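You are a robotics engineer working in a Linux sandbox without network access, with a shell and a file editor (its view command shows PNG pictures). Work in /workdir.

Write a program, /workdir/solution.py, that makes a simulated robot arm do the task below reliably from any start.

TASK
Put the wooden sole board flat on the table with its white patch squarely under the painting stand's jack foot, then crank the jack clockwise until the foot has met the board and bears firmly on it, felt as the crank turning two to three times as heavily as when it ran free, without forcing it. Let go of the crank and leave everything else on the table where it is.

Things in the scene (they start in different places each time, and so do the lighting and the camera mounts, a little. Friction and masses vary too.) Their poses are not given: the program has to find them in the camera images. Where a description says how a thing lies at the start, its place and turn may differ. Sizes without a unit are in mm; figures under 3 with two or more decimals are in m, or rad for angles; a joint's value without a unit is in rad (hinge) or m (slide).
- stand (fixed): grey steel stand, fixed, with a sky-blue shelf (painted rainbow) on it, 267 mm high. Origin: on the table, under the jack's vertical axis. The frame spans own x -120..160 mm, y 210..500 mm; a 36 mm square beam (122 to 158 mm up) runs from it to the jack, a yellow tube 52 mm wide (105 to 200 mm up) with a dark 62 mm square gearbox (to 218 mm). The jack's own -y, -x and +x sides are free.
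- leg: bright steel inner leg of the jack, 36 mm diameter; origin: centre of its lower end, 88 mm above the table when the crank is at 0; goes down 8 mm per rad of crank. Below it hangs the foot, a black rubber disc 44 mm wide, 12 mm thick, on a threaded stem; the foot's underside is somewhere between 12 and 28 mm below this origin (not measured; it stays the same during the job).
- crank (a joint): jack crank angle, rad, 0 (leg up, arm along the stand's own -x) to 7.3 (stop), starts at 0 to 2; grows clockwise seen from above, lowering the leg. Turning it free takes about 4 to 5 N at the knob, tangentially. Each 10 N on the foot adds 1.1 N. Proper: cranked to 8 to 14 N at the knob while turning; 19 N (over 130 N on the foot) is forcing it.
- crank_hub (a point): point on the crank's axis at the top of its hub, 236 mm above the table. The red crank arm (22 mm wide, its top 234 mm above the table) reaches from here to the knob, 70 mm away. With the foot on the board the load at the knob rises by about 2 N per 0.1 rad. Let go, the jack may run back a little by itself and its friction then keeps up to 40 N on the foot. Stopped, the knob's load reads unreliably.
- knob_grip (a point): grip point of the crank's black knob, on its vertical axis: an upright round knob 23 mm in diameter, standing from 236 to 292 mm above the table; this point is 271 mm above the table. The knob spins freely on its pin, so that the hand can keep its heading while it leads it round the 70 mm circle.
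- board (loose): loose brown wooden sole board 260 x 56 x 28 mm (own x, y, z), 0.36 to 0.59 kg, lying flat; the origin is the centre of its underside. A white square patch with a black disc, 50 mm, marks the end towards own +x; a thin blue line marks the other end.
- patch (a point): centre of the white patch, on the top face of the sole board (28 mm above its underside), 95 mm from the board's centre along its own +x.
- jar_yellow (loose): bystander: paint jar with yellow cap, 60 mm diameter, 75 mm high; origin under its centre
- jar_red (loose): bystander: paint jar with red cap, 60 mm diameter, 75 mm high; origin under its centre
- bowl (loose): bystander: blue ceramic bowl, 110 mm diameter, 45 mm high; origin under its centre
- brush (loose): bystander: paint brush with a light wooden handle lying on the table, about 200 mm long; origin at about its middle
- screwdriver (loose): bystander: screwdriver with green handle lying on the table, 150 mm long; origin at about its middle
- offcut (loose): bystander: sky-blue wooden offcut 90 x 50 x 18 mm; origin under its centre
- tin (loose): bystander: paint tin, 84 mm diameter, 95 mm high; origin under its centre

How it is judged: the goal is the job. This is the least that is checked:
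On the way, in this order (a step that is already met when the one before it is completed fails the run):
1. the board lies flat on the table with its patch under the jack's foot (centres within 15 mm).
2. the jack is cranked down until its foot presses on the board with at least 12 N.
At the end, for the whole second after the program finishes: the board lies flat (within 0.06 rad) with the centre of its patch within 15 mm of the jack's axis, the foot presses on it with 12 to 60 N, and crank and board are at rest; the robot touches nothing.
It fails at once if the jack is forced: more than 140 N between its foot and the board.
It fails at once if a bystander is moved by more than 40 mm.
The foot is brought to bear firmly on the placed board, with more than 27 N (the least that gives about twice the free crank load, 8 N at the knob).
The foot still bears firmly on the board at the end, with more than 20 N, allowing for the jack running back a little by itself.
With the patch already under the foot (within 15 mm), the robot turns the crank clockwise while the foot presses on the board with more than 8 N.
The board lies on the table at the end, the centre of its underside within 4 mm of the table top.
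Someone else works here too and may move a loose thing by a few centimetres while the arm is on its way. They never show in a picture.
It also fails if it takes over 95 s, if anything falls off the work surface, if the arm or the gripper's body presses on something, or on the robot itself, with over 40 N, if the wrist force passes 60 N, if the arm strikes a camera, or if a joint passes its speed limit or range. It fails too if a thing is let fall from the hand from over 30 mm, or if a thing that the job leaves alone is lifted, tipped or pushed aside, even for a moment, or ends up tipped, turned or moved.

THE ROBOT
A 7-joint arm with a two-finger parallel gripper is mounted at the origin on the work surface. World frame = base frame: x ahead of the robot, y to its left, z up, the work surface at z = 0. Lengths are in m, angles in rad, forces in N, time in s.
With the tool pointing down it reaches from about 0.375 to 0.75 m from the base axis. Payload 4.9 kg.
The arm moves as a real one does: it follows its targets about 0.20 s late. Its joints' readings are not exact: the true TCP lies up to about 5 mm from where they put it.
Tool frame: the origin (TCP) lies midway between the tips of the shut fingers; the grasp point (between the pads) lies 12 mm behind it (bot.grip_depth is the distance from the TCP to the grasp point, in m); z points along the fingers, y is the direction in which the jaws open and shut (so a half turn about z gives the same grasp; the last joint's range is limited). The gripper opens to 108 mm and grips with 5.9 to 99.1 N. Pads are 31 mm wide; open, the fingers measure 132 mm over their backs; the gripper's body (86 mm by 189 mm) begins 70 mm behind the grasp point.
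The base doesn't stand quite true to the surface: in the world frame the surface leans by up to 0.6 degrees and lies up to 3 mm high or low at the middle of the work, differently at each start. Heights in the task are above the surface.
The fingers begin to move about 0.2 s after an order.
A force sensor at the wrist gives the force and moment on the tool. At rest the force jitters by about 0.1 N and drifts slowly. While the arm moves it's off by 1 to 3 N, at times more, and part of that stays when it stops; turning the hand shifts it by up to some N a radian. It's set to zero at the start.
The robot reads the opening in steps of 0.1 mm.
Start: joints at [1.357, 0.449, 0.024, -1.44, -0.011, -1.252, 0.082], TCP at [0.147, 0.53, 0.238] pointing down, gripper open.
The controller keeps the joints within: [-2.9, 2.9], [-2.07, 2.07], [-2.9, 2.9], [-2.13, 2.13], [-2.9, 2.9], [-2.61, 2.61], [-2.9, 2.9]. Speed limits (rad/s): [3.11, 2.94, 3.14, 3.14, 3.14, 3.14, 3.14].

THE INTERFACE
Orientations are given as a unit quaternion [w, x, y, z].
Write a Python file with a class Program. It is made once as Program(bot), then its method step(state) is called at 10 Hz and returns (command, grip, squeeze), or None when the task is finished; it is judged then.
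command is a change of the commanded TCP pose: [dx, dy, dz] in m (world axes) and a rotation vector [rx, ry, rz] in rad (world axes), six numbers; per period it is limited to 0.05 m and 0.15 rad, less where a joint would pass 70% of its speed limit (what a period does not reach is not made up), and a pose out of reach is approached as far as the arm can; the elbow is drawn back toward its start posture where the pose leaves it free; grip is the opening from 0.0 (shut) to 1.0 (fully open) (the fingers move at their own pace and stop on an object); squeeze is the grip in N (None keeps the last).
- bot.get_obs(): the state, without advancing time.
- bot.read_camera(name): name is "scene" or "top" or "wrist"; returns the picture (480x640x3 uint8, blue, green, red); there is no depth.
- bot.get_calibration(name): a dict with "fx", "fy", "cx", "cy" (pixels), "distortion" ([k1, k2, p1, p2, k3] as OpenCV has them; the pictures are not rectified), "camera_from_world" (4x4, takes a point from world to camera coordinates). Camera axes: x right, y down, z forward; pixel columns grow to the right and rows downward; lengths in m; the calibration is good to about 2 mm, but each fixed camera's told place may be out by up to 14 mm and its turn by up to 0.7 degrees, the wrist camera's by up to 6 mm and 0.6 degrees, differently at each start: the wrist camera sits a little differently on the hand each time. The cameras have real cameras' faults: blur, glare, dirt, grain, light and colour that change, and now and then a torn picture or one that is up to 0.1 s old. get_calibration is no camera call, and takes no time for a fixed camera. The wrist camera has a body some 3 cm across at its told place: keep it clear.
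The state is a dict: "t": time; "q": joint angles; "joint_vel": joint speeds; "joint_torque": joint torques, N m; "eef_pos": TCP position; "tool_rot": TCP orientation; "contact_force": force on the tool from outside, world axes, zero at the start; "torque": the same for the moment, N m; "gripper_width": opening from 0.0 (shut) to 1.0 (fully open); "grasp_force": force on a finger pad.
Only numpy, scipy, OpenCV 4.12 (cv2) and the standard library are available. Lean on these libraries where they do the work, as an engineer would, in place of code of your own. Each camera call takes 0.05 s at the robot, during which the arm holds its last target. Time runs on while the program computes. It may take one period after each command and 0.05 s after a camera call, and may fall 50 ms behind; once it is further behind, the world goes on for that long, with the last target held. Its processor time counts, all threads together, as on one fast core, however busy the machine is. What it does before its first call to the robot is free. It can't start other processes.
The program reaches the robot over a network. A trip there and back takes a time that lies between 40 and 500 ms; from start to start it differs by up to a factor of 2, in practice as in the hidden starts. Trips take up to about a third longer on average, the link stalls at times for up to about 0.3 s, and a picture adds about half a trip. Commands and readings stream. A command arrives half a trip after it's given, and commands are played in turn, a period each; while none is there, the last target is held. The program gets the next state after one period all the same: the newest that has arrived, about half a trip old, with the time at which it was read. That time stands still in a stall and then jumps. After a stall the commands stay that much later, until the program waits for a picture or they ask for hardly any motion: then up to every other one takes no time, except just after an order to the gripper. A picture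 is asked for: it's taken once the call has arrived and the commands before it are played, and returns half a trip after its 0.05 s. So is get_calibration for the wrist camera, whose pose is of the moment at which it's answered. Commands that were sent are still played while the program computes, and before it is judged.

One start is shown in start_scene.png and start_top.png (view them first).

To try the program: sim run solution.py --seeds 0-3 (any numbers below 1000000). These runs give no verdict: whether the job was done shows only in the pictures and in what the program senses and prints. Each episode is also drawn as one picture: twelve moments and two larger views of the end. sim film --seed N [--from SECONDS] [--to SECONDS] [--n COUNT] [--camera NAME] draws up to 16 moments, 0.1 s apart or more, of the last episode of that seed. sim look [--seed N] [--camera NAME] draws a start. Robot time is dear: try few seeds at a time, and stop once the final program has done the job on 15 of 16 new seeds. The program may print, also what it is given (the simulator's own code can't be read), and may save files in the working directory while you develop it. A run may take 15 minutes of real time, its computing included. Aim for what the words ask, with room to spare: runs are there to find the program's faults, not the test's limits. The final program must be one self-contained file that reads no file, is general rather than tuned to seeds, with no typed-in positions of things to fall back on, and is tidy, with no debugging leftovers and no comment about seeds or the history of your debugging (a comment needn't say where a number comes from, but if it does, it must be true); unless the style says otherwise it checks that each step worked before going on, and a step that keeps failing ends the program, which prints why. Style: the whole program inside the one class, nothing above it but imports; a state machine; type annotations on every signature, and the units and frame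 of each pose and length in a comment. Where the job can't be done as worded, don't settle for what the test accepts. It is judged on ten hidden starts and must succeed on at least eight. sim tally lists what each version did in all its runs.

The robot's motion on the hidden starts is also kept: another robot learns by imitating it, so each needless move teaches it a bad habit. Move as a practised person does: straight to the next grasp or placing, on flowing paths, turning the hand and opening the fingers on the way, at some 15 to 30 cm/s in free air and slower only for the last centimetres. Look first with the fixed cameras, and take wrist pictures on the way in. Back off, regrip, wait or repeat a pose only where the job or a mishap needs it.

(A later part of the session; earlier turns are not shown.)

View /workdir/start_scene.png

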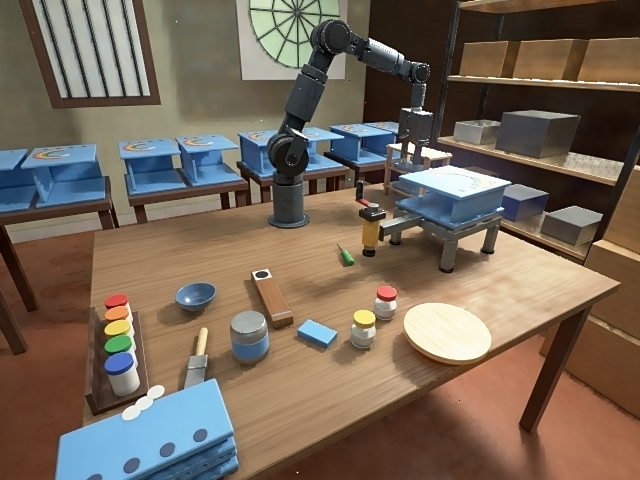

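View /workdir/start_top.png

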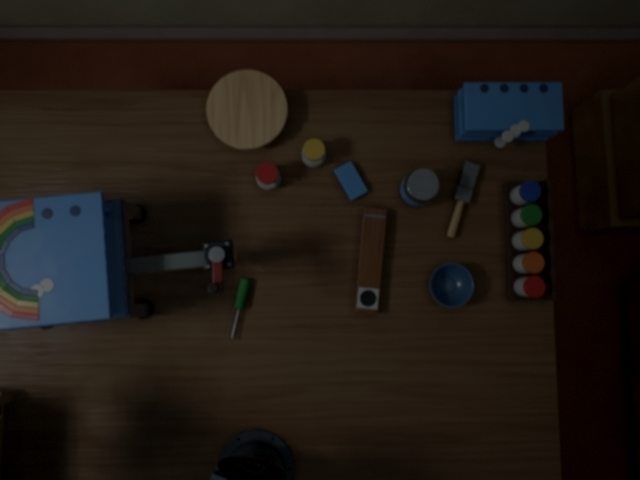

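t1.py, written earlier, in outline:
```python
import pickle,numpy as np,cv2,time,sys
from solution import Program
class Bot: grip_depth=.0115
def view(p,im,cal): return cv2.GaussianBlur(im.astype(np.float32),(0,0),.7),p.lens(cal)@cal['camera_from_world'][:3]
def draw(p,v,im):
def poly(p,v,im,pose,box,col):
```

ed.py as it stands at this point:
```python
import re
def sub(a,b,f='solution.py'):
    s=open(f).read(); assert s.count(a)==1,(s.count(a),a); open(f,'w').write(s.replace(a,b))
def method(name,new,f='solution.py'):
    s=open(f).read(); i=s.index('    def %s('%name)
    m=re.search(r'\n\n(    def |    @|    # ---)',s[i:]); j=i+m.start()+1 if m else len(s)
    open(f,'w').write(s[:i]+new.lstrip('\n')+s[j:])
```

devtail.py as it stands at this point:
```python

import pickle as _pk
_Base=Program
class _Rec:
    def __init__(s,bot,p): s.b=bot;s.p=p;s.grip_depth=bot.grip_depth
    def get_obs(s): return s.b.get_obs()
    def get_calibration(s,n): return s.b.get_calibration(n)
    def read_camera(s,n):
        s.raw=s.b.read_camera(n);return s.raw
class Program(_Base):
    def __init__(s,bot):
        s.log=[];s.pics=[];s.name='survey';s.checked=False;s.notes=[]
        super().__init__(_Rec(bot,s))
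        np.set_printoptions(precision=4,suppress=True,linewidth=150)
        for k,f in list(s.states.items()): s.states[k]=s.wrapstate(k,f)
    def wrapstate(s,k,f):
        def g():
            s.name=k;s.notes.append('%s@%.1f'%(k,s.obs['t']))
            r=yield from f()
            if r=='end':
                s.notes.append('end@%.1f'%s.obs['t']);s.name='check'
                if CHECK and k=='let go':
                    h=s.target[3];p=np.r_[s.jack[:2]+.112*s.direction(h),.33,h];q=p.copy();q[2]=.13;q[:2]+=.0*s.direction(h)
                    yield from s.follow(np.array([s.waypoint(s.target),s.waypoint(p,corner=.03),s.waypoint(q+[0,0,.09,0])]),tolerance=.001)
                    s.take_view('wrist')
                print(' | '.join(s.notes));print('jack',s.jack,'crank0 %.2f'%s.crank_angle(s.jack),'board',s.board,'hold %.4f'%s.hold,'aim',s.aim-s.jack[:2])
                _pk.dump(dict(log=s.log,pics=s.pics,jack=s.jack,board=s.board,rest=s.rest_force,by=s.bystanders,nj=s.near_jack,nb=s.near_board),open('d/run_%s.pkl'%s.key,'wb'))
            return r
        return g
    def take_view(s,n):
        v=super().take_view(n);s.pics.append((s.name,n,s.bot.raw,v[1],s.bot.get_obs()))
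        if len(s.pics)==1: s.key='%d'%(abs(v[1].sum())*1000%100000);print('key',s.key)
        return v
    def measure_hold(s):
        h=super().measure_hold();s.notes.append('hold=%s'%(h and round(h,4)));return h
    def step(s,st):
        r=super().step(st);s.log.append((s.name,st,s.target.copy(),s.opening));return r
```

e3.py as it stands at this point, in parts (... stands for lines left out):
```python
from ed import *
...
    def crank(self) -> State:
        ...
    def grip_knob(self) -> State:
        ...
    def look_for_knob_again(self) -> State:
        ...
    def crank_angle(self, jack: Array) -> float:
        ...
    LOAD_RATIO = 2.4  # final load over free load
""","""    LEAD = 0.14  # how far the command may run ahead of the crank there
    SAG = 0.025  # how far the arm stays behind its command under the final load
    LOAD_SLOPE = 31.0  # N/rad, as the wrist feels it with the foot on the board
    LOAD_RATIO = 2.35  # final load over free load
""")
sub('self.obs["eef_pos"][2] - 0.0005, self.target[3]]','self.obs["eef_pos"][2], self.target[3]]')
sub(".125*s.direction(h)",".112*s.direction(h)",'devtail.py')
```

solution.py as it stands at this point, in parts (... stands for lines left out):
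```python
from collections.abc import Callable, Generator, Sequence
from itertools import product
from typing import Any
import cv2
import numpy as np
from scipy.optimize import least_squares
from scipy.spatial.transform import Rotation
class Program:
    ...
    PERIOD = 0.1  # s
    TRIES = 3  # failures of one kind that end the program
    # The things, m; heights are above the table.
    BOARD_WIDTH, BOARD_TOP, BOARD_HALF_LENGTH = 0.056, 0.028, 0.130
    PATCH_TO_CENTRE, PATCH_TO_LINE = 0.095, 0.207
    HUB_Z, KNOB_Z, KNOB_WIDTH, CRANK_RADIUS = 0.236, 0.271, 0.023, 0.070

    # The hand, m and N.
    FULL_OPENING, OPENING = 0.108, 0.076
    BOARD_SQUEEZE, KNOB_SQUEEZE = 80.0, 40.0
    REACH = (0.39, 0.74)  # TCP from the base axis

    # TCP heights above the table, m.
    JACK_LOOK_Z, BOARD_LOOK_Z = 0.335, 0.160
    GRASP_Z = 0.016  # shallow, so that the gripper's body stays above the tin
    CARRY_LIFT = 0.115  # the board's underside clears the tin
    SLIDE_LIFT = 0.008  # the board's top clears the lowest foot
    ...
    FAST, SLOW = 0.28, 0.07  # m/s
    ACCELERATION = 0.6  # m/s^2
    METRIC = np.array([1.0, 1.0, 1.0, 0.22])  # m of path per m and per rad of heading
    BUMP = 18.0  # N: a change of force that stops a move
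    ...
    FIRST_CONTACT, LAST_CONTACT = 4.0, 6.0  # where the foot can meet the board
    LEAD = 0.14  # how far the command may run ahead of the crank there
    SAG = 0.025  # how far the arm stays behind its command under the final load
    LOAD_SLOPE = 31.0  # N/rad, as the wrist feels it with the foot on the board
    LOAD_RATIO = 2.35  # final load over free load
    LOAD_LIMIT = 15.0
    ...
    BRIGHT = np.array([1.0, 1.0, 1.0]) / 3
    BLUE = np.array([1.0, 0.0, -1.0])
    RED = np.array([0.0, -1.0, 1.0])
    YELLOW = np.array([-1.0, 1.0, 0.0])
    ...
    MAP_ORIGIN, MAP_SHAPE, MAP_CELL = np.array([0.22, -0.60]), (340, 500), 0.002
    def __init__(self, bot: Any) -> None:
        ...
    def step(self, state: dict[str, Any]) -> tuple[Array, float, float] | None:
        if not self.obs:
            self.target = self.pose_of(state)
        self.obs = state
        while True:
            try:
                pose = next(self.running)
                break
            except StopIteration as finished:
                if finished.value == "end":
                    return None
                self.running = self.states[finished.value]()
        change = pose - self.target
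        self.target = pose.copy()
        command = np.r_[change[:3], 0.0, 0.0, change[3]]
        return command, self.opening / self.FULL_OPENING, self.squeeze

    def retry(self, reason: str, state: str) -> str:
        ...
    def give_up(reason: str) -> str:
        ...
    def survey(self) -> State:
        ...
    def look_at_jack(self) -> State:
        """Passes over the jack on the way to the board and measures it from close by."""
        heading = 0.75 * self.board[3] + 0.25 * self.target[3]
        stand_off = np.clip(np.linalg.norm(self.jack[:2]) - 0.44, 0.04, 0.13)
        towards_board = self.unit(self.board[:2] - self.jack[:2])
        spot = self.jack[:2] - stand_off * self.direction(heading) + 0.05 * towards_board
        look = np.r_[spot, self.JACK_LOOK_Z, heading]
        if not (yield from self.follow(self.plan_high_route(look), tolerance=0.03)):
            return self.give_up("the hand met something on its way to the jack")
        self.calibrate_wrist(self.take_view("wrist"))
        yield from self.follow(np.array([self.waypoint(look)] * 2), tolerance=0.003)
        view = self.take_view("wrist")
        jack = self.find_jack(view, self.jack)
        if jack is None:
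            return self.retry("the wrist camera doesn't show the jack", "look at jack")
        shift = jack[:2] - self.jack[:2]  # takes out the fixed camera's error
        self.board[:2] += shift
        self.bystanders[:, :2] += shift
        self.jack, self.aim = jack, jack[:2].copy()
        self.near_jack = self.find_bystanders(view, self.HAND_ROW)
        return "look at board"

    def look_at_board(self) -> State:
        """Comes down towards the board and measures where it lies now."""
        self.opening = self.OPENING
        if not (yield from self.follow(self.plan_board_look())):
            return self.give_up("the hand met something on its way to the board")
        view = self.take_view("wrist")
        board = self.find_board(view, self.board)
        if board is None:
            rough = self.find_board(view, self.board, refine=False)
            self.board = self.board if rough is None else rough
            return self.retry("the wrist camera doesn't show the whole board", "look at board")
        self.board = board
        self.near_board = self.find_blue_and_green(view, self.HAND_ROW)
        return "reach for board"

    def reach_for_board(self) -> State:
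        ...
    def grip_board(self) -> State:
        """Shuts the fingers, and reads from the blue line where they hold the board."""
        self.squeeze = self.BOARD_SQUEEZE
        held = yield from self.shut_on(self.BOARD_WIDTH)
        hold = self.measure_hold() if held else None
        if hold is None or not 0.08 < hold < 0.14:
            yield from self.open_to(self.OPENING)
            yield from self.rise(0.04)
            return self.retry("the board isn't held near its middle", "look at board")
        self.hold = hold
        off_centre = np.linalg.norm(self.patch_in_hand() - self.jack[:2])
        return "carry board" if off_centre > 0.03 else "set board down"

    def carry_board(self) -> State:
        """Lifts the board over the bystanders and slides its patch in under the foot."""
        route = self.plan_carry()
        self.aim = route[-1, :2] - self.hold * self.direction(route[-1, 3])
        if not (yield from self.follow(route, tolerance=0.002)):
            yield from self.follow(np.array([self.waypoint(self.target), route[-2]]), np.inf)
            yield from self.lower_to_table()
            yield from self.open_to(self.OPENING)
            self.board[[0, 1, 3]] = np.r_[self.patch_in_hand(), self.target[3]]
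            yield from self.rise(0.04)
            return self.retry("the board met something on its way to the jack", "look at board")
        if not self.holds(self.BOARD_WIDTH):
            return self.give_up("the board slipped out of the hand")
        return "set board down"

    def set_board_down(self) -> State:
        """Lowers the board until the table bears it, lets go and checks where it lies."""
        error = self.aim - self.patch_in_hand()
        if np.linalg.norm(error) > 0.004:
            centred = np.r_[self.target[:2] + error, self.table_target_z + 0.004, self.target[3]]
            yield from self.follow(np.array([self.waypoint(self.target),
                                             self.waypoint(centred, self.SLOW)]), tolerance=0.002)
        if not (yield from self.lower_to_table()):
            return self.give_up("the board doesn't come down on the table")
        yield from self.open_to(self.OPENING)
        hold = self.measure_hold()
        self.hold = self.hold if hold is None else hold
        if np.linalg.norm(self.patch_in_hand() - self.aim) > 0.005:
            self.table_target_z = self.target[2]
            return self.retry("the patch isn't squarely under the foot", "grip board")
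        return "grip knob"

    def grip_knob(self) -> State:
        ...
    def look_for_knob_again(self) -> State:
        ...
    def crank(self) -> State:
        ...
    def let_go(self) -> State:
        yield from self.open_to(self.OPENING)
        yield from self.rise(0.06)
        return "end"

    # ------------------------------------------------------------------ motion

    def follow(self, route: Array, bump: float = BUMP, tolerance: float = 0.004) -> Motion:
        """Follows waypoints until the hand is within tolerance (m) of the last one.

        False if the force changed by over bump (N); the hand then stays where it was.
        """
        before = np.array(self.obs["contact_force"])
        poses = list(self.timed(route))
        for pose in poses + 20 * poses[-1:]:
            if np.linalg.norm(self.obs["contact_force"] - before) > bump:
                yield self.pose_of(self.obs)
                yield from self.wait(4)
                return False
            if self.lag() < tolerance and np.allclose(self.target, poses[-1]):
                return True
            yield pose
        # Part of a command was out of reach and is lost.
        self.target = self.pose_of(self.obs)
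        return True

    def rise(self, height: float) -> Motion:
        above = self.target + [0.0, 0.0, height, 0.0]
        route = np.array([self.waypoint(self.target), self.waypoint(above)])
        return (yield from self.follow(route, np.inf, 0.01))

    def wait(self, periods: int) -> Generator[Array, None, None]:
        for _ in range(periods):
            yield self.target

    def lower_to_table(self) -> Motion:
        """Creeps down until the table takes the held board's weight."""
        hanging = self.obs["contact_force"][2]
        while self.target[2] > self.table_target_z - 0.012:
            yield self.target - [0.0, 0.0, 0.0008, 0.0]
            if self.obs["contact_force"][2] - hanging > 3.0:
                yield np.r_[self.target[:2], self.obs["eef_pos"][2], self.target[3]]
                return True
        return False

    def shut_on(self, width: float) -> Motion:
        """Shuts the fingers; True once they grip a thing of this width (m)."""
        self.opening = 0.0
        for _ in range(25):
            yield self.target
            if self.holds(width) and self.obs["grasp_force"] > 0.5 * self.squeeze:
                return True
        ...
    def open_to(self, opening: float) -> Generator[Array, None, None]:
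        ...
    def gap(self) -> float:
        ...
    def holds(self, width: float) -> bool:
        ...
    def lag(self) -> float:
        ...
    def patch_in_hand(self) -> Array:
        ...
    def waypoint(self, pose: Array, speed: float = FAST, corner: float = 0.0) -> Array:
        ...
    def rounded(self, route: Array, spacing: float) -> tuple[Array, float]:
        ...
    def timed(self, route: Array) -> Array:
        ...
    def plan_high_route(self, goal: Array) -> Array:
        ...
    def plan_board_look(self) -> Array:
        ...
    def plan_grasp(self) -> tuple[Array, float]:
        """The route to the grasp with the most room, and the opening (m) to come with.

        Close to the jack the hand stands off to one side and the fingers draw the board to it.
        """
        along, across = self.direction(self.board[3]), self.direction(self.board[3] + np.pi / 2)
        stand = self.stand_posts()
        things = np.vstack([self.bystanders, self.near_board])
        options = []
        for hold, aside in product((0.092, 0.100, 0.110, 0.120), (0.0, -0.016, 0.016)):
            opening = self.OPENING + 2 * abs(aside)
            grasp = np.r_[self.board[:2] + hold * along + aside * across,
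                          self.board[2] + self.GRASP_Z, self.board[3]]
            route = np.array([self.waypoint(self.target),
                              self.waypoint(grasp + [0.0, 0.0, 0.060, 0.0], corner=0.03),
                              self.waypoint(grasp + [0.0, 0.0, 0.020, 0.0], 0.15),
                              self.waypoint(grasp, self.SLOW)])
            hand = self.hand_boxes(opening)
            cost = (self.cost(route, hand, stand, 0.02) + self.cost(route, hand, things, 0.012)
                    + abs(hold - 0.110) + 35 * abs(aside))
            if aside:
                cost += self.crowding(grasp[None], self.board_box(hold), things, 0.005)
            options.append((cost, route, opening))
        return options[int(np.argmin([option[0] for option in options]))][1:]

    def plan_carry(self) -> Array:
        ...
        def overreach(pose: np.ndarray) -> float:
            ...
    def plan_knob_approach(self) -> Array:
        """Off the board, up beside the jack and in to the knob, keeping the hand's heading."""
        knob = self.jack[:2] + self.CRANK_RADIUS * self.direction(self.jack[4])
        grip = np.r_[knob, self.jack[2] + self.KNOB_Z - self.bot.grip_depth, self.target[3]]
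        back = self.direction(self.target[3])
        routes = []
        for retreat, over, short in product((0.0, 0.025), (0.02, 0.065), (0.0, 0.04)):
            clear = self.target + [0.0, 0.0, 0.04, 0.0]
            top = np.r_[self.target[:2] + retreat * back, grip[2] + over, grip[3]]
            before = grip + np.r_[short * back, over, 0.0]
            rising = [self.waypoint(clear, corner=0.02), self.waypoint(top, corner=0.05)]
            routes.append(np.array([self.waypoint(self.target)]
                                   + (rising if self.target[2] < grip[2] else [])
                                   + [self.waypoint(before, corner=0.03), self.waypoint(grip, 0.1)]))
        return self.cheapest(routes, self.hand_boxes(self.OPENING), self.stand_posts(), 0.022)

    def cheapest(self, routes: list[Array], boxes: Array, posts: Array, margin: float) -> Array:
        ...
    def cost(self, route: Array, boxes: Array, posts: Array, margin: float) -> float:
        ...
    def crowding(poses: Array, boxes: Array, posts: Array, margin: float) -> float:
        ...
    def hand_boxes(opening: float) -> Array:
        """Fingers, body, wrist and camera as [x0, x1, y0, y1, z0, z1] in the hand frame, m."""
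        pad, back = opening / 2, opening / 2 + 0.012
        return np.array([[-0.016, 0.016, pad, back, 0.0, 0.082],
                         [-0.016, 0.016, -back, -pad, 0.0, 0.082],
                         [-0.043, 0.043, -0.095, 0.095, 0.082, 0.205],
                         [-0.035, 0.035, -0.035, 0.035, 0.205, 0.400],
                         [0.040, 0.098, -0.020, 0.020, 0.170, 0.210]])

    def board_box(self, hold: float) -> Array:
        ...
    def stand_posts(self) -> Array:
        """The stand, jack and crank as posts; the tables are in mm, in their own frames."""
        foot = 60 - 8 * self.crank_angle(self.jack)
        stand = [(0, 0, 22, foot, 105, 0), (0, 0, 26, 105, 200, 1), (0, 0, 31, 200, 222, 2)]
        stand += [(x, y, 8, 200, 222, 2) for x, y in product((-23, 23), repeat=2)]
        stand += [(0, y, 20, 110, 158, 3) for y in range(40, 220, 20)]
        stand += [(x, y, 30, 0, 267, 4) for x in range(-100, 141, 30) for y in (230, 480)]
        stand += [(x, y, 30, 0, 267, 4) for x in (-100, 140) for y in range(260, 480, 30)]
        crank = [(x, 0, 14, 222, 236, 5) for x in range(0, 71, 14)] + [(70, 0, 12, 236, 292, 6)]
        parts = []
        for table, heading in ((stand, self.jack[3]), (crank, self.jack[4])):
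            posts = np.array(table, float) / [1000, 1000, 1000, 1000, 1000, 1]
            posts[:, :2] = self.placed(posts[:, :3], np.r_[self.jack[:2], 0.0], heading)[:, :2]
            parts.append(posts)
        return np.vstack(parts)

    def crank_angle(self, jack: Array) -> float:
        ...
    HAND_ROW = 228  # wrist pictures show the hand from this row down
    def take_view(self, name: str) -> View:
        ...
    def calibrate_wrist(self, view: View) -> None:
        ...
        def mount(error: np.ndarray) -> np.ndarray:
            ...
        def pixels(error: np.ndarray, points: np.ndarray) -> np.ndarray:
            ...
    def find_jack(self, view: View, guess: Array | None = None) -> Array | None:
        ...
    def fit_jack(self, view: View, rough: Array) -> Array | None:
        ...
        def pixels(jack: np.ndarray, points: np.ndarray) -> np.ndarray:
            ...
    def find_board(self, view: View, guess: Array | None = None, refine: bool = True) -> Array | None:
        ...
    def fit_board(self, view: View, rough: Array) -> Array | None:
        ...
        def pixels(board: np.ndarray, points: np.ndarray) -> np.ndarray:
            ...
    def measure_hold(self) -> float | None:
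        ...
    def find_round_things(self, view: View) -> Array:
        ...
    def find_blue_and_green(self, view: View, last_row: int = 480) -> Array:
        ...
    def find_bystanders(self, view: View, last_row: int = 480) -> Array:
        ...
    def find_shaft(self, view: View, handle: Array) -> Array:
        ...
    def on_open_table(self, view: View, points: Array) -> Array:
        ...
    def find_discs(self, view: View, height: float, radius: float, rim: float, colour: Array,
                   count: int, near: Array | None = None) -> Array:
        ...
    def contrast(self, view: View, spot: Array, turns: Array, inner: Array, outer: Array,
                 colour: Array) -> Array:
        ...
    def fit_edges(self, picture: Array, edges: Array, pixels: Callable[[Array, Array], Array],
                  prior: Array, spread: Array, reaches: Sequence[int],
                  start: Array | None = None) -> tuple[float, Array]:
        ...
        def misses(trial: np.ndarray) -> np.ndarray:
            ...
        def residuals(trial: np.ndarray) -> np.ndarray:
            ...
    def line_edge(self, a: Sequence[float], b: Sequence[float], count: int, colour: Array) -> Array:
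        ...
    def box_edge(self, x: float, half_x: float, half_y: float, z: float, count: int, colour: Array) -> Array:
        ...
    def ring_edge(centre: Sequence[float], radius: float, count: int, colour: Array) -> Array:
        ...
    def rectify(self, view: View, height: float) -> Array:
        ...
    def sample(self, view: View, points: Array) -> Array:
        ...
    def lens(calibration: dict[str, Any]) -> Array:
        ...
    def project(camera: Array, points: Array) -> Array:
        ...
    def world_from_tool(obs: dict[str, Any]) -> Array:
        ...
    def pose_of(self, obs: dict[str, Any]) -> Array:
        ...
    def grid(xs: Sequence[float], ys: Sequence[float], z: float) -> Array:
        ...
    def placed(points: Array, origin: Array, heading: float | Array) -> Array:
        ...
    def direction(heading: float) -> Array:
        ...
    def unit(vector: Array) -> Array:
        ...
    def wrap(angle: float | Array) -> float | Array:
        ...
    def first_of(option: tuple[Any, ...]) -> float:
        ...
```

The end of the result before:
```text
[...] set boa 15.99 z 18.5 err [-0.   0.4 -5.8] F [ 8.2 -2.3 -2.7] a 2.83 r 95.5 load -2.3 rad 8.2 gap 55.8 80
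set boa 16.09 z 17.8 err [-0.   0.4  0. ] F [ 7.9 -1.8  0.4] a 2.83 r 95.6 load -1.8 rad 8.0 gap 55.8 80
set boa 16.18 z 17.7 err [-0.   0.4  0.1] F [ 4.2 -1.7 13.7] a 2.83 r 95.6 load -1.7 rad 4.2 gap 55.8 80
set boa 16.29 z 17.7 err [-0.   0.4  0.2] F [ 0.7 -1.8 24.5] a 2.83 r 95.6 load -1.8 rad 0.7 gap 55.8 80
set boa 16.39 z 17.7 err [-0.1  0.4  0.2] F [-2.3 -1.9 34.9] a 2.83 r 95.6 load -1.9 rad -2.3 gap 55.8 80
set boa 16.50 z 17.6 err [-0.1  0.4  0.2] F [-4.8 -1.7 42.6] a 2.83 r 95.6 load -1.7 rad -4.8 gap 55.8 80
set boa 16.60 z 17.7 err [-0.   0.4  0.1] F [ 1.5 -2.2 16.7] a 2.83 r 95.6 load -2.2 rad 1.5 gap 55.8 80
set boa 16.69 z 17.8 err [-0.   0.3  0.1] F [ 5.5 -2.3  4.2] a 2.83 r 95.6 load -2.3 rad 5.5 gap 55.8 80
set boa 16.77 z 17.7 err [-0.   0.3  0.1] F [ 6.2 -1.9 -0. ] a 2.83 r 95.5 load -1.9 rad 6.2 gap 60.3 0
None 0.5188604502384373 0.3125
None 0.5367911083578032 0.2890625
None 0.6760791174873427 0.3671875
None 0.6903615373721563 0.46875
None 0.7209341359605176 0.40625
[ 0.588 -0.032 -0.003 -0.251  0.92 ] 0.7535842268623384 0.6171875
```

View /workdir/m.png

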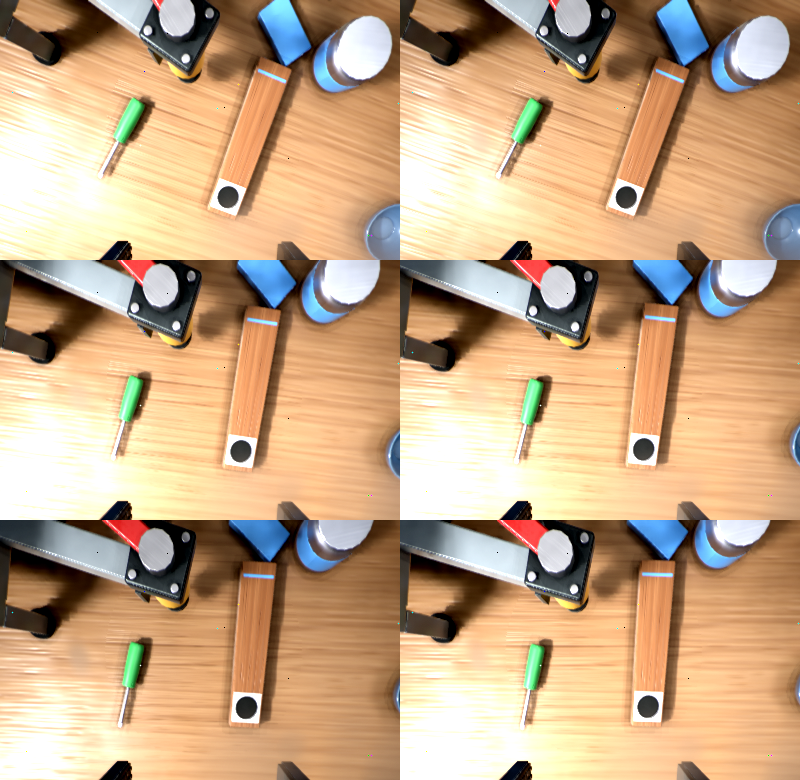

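```bash
cd /workdir; sim film --seed 19 --from 13.5 --to 13.6 --n 1 --camera scene; sim film --seed 2 --from 15.4 --to 16.2 --n 4 --camera scene; sim film --seed 2 --from 15.4 --to 16.2 --n 1 --camera top; python3 - <<'E'
import pickle,cv2,numpy as np
z=lambda i,x,y,w,h,s:cv2.resize((255*(i/255.)**.6).astype(np.uint8)[y:y+h,x:x+w],None,fx=s,fy=s,interpolation=cv2.INTER_CUBIC)
cv2.imwrite('m.png',np.hstack([z(cv2.imread(f'L/scene_{s}.png'),375,70,100,100,6) for s in (11,76,116)]))
E
```

View /workdir/m.png

```text
picture: /workdir/pics/part_0_19.png
picture: /workdir/pics/part_1_2.png
picture: /workdir/pics/part_2_2.png
```

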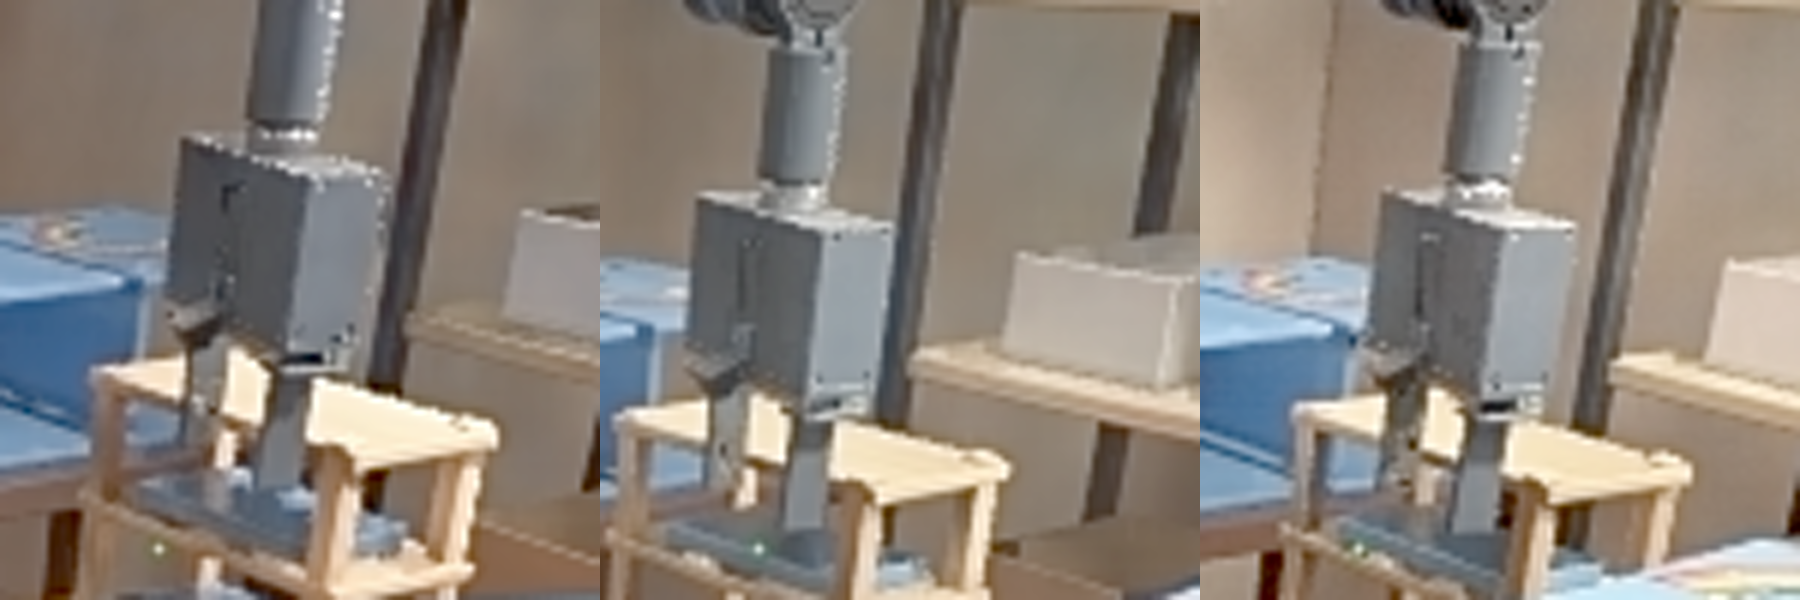

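```bash
cd /workdir; python3 - <<'E'
import cv2,numpy as np
for f in('part_0_19','part_1_2','part_2_2'): print(cv2.imread(f'pics/{f}.png').shape)
E
```

View /workdir/pics/part_1_2.png

View /workdir/pics/part_0_19.png

```text
(450, 1200, 3)
(900, 1200, 3)
(450, 1200, 3)
```

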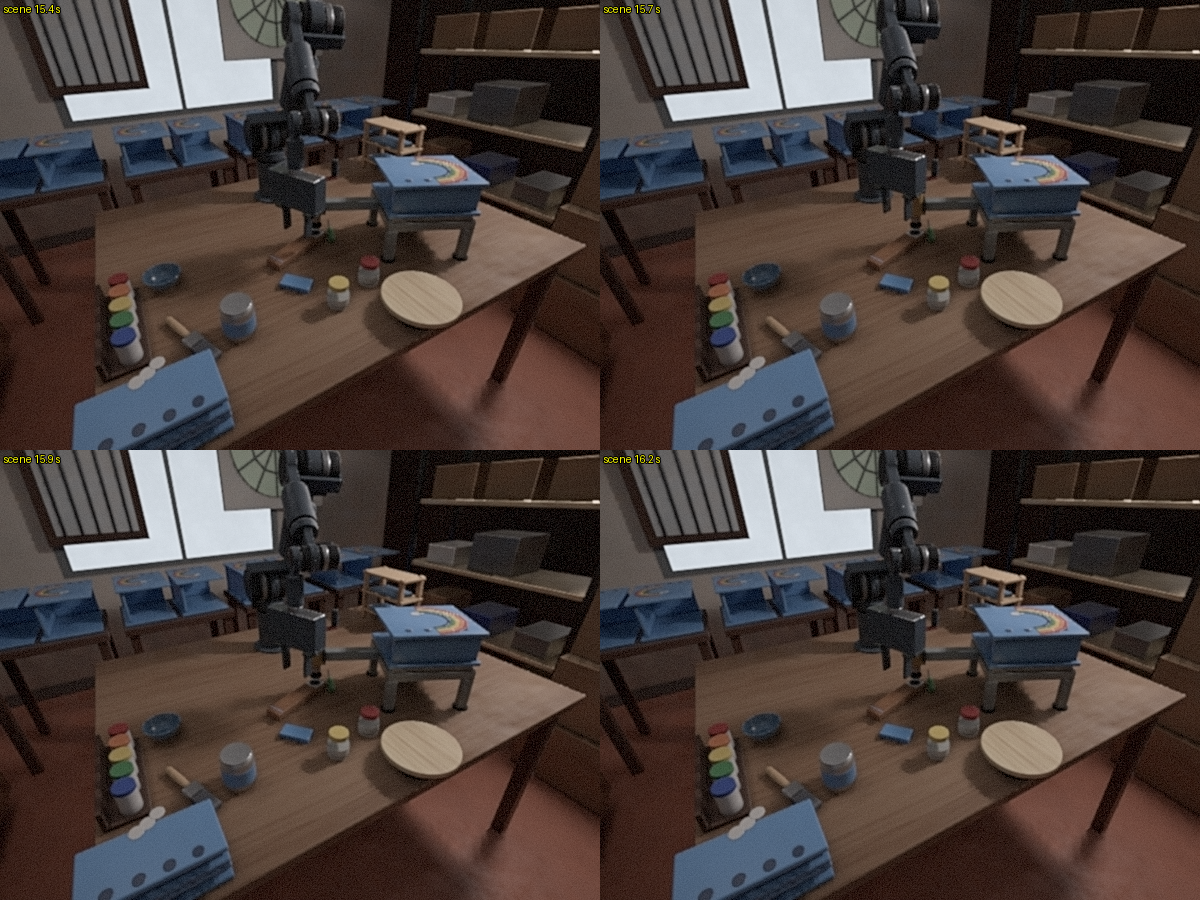

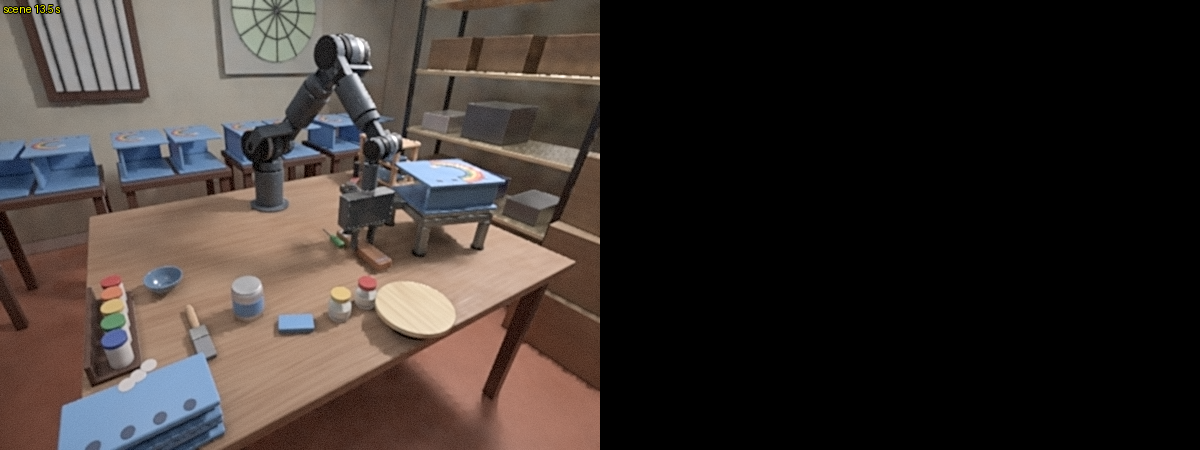

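```bash
cd /workdir; cat > a.py <<'E'
from t1 import *
p=Program(Bot());o=[]
log,pics=pickle.load(open('d/look_0.pkl','rb'));log1,pics1=pickle.load(open('d/look_1.pkl','rb'))
for (c,im,cal,ob) in (pics[1],pics1[1],pics[9]):
    M=p.lens(cal)@cal['camera_from_world'][:3]@p.world_from_tool(ob)
    c0=p.project(M,np.array([0,0,-.11])).astype(int)-45;s=7
    t=cv2.resize((255*(im/255.)**.6).astype(np.uint8)[c0[1]:c0[1]+90,c0[0]:c0[0]+90],None,fx=s,fy=s,interpolation=cv2.INTER_CUBIC)
    def L(a,b,col): 
        q=((p.project(M,np.array([a,b])/1000)-c0+.5)*s).astype(int);cv2.line(t,tuple(q[0]),tuple(q[1]),col,1)
    for z in(-100,-205):
        for y in(-94.5,94.5): L((-26,y,z),(26,y,z),(0,255,0))
        for x in(-26,26): L((x,-94.5,z),(x,94.5,z),(0,255,0))
    for x in(-26,-50,-70,-90): L((x,0,-70),(x,0,-130),(0,0,255))
    for z in(-70,-100,-130): L((-26,0,z),(-90,0,z),(0,0,255))
    o.append(t)
f=cv2.imread('pics/film_8_1.png');o2=cv2.resize(f[820:1000,690:870],(630,630),interpolation=cv2.INTER_CUBIC)
cv2.imwrite('m.png',np.vstack([np.hstack(o[:2]),np.hstack([o[2],o2])]))
E
python3 a.py
```

View /workdir/m.png

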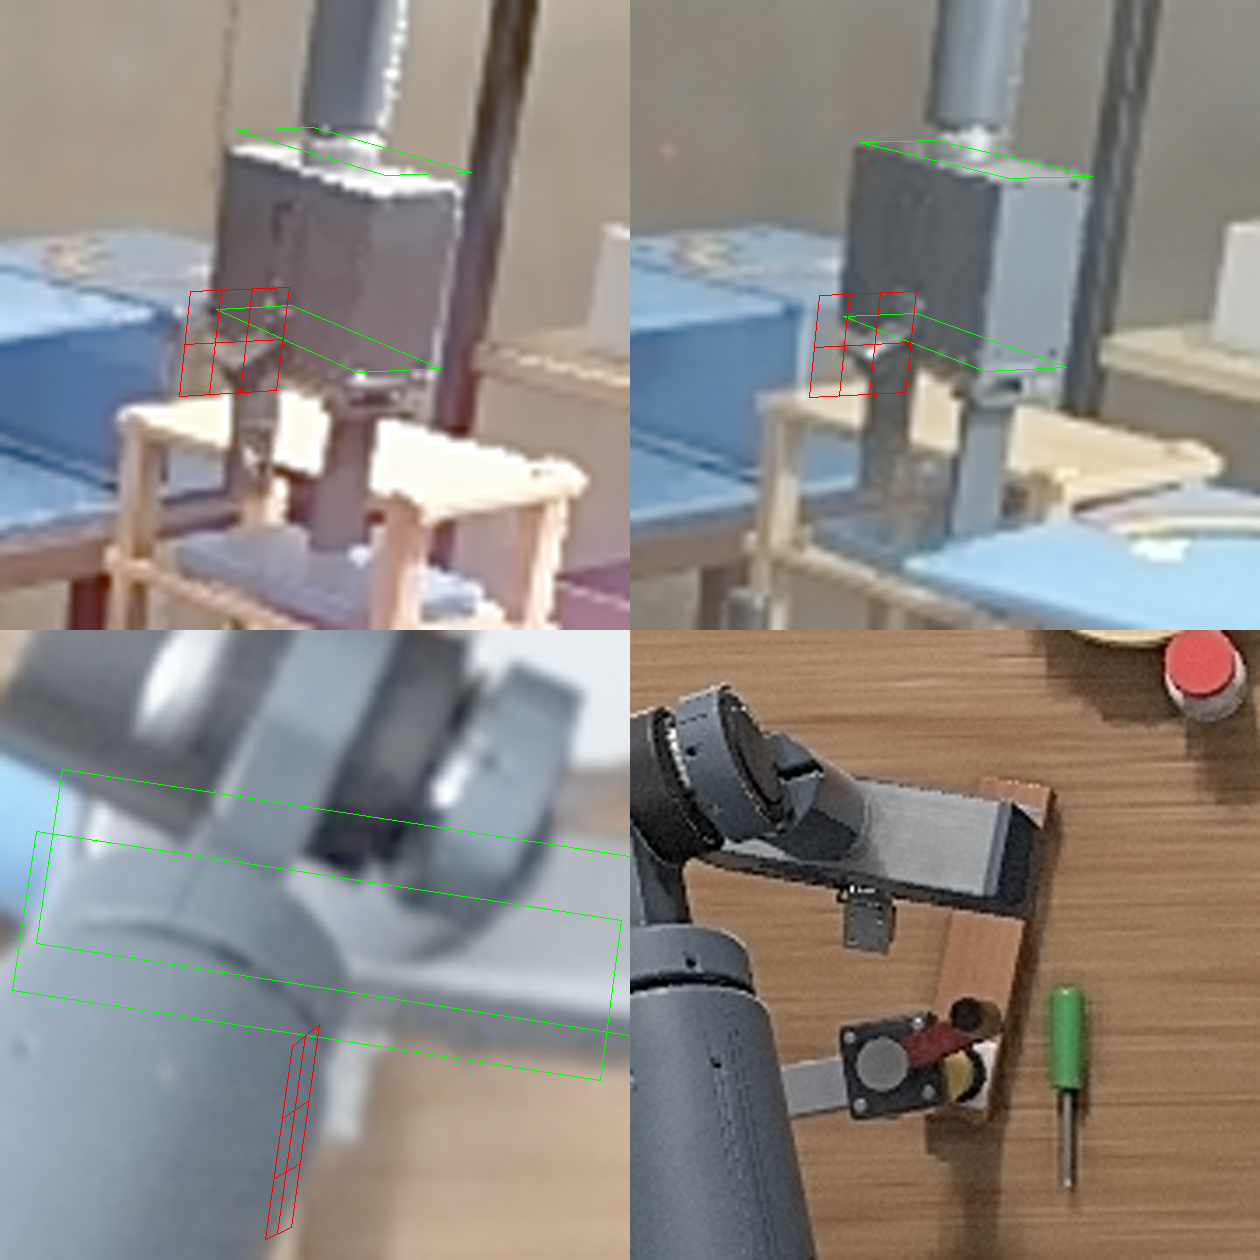

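```bash
cd /workdir; cat > e4.py <<'E'
from ed import *
sub('"""Fingers, body, wrist and camera as [x0, x1, y0, y1, z0, z1] in the hand frame, m."""','"""Fingers, body, bracket, wrist and camera: [x0, x1, y0, y1, z0, z1], hand frame, m."""')
sub("""                         [-0.043, 0.043, -0.095, 0.095, 0.082, 0.205],
""","""                         [-0.030, 0.030, -0.095, 0.095, 0.082, 0.205],
                         [-0.063, -0.030, -0.020, 0.020, 0.075, 0.135],
""")
sub("""        stand += [(0, y, 20, 110, 158, 3) for y in range(40, 220, 20)]
""","""        stand += [(0, y, 20, 122, 158, 3) for y in range(40, 220, 20)]
        stand += [(x, 30, 8, 105, 175, 3) for x in (-24, 24)]  # the beam's flange
""")
sub("product((0.092, 0.100, 0.110, 0.120), (0.0","product((0.098, 0.108, 0.118, 0.128), (0.0")
sub("+ abs(hold - 0.110) + 35","+ 15 * max(0.118 - hold, 0.3 * (hold - 0.118)) + 35")
sub("not 0.08 < hold < 0.14","not 0.09 < hold < 0.145")
sub("""        change = pose - self.target
        self.target = pose.copy()
""","""        change = pose - self.target
        change /= max(1.0, np.linalg.norm(change[:3]) / 0.04, abs(change[3]) / 0.14)
        self.target = self.target + change
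""")
method('follow','''
    def follow(self, route: Array, bump: float = BUMP, tolerance: float = 0.004) -> Motion:
        """Follows waypoints until the hand is within tolerance (m) of the last one.

        False if it doesn't get there, or stops because the force changed by over bump (N).
        """
        before = np.array(self.obs["contact_force"])
        poses = list(self.timed(route))
        for pose in poses + 15 * poses[-1:]:
            if np.linalg.norm(self.obs["contact_force"] - before) > bump:
                yield from 6 * [self.pose_of(self.obs)]
                return False
            if self.lag() < tolerance and np.allclose(self.target, poses[-1]):
                return True
            yield pose
        if self.lag() < 0.006:
            return True
        self.target = self.pose_of(self.obs)  # the controller dropped what it couldn't reach
        return False
''')
method('lower_to_table','''
    def lower_to_table(self) -> Motion:
        """Creeps down, at most 3 mm ahead of the hand, until the table takes the board's weight."""
        hanging = self.obs["contact_force"][2]
        for _ in range(50):
            z = max(self.target[2] - 0.001, self.obs["eef_pos"][2] - 0.003)
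            yield np.r_[self.target[:2], z, self.target[3]]
            if self.obs["contact_force"][2] - hanging > 2.5:
                yield np.r_[self.target[:2], self.obs["eef_pos"][2], self.target[3]]
                return True
        return False
''')
sub("""        stand_off = np.clip(np.linalg.norm(self.jack[:2]) - 0.44, 0.04, 0.13)
        towards_board = self.unit(self.board[:2] - self.jack[:2])
        spot = self.jack[:2] - stand_off * self.direction(heading) + 0.05 * towards_board
""","""        stand_off = np.clip(np.linalg.norm(self.jack[:2]) - 0.42, 0.03, 0.075)
        across = self.direction(heading + np.pi / 2)
        aside = 0.04 * np.sign((self.board[:2] - self.jack[:2]) @ across)
        spot = self.jack[:2] - stand_off * self.direction(heading) + aside * across
""")
sub('self.give_up("the hand met something on its way to the jack")','self.retry("the hand doesn\'t get over the jack", "look at jack")')
sub('self.give_up("the hand met something on its way to the board")','self.retry("the hand doesn\'t get over the board", "look at board")')
sub("product((0.0, 0.025), (0.02, 0.065), (0.0, 0.04))","product((0.0, 0.015, 0.035), (0.02, 0.065), (0.0, 0.04))")
sub("80.0, 40.0","80.0, 35.0")
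sub("'crank0 %.2f'%s.crank_angle(s.jack)","'end angle %.2f'%s.turned",'devtail.py')
E
python3 e4.py;  OMP_NUM_THREADS=1 python3 t1.py > t1.log; cat t1.log | python3 -c "
import sys,re
for l in sys.stdin:
    m=re.search(r'op (\d+).*grasp (\d+) (\d+) carry (\d+) (\d+) (\d+) knob (\d+)',l)
    if not m or int(m[1])>80 or min(map(int,m.groups()[1:]))<12: print(l,end='')"; awk '{print $9}' t1.log | sort | uniq -c
```

View /workdir/m4.png

```text
3 0.91 0.99 [ 0.632 -0.098] cr 0.2 hold 108 op 76 turn -105 room look 30 grasp 30 8 carry 18 28 19 knob 9 r 0.63 0.70 T 36 cpu 0.12 0.01 0.10
13 0.92 0.98 [0.704 0.094] cr 0.1 hold 118 op 76 turn -120 room look 30 grasp 30 30 carry 28 27 9 knob 15 r 0.53 0.64 T 45 cpu 0.11 0.01 0.09
19 0.92 0.99 [0.452 0.12 ] cr 0.6 hold 108 op 76 turn 15 room look 30 grasp 30 7 carry 6 24 5 knob 6 r 0.57 0.66 T 39 cpu 0.11 0.01 0.09
21 0.77 0.99 [0.544 0.096] cr 1.3 hold 118 op 76 turn -70 room look 30 grasp 30 10 carry 29 28 25 knob 17 r 0.58 0.62 T 34 cpu 0.11 0.01 0.08
24 0.81 0.99 [0.664 0.092] cr 1.1 hold 118 op 76 turn -90 room look 30 grasp 30 3 carry 29 27 30 knob 23 r 0.65 0.70 T 37 cpu 0.11 0.01 0.09
29 0.92 0.98 [ 0.534 -0.038] cr 0.2 hold 118 op 76 turn -65 room look 30 grasp 30 30 carry 19 23 11 knob 16 r 0.59 0.63 T 31 cpu 0.11 0.01 0.09
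31 0.80 0.99 [0.54 0.04] cr 1.3 hold 118 op 76 turn -65 room look 30 grasp 30 12 carry 28 27 8 knob 16 r 0.58 0.69 T 36 cpu 0.11 0.01 0.09
36 0.68 0.99 [0.558 0.108] cr 1.4 hold 118 op 76 turn -65 room look 30 grasp 30 6 carry 28 27 15 knob 16 r 0.60 0.68 T 31 cpu 0.12 0.01 0.08
48 0.78 0.98 [0.728 0.07 ] cr 1.3 hold 118 op 76 turn -130 room look 30 grasp 30 3 carry 29 28 7 knob 14 r 0.63 0.68 T 38 cpu 0.11 0.01 0.09
55 0.86 0.99 [0.558 0.124] cr 1.0 hold 118 op 76 turn -65 room look 30 grasp 30 30 carry 23 27 11 knob 16 r 0.54 0.62 T 38 cpu 0.12 0.01 0.09
58 0.82 0.99 [0.646 0.146] cr 1.8 hold 118 op 76 turn -95 room look 30 grasp 30 11 carry 29 27 13 knob 22 r 0.62 0.66 T 42 cpu 0.12 0.01 0.09
63 0.86 0.98 [0.534 0.092] cr 0.3 hold 118 op 76 turn -165 room look 30 grasp 30 21 carry 0 9 3 knob 0 r 0.37 0.76 T 59 cpu 0.11 0.01 0.09
78 0.71 0.98 [0.588 0.178] cr 0.6 hold 98 op 76 turn -90 room look 30 grasp 30 30 carry 8 16 22 knob 5 r 0.62 0.76 T 39 cpu 0.12 0.01 0.09
86 0.89 0.99 [ 0.624 -0.074] cr 1.5 hold 128 op 76 turn -85 room look 30 grasp 30 4 carry 30 29 25 knob 23 r 0.64 0.71 T 31 cpu 0.11 0.01 0.09
90 0.65 0.98 [0.568 0.2  ] cr 1.4 hold 108 op 76 turn -80 room look 30 grasp 30 5 carry 19 27 24 knob 10 r 0.59 0.71 T 38 cpu 0.11 0.01 0.09
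100 0.90 0.99 [ 0.592 -0.024] cr 2.0 hold 108 op 76 turn -80 room look 30 grasp 10 30 carry 10 20 23 knob 10 r 0.53 0.60 T 35 cpu 0.11 0.01 0.10
107 0.93 0.99 [0.578 0.1  ] cr 0.9 hold 118 op 76 turn -85 room look 30 grasp 30 30 carry 16 13 7 knob 22 r 0.58 0.64 T 34 cpu 0.11 0.01 0.09
116 0.75 0.98 [0.594 0.114] cr 0.9 hold 118 op 76 turn -80 room look 30 grasp 30 11 carry 29 28 30 knob 20 r 0.63 0.70 T 34 cpu 0.11 0.01 0.08
      1 0.1
      1 1.3
      1 1.5
     69 118
      1 2.0
      1 98
     46 hold
```

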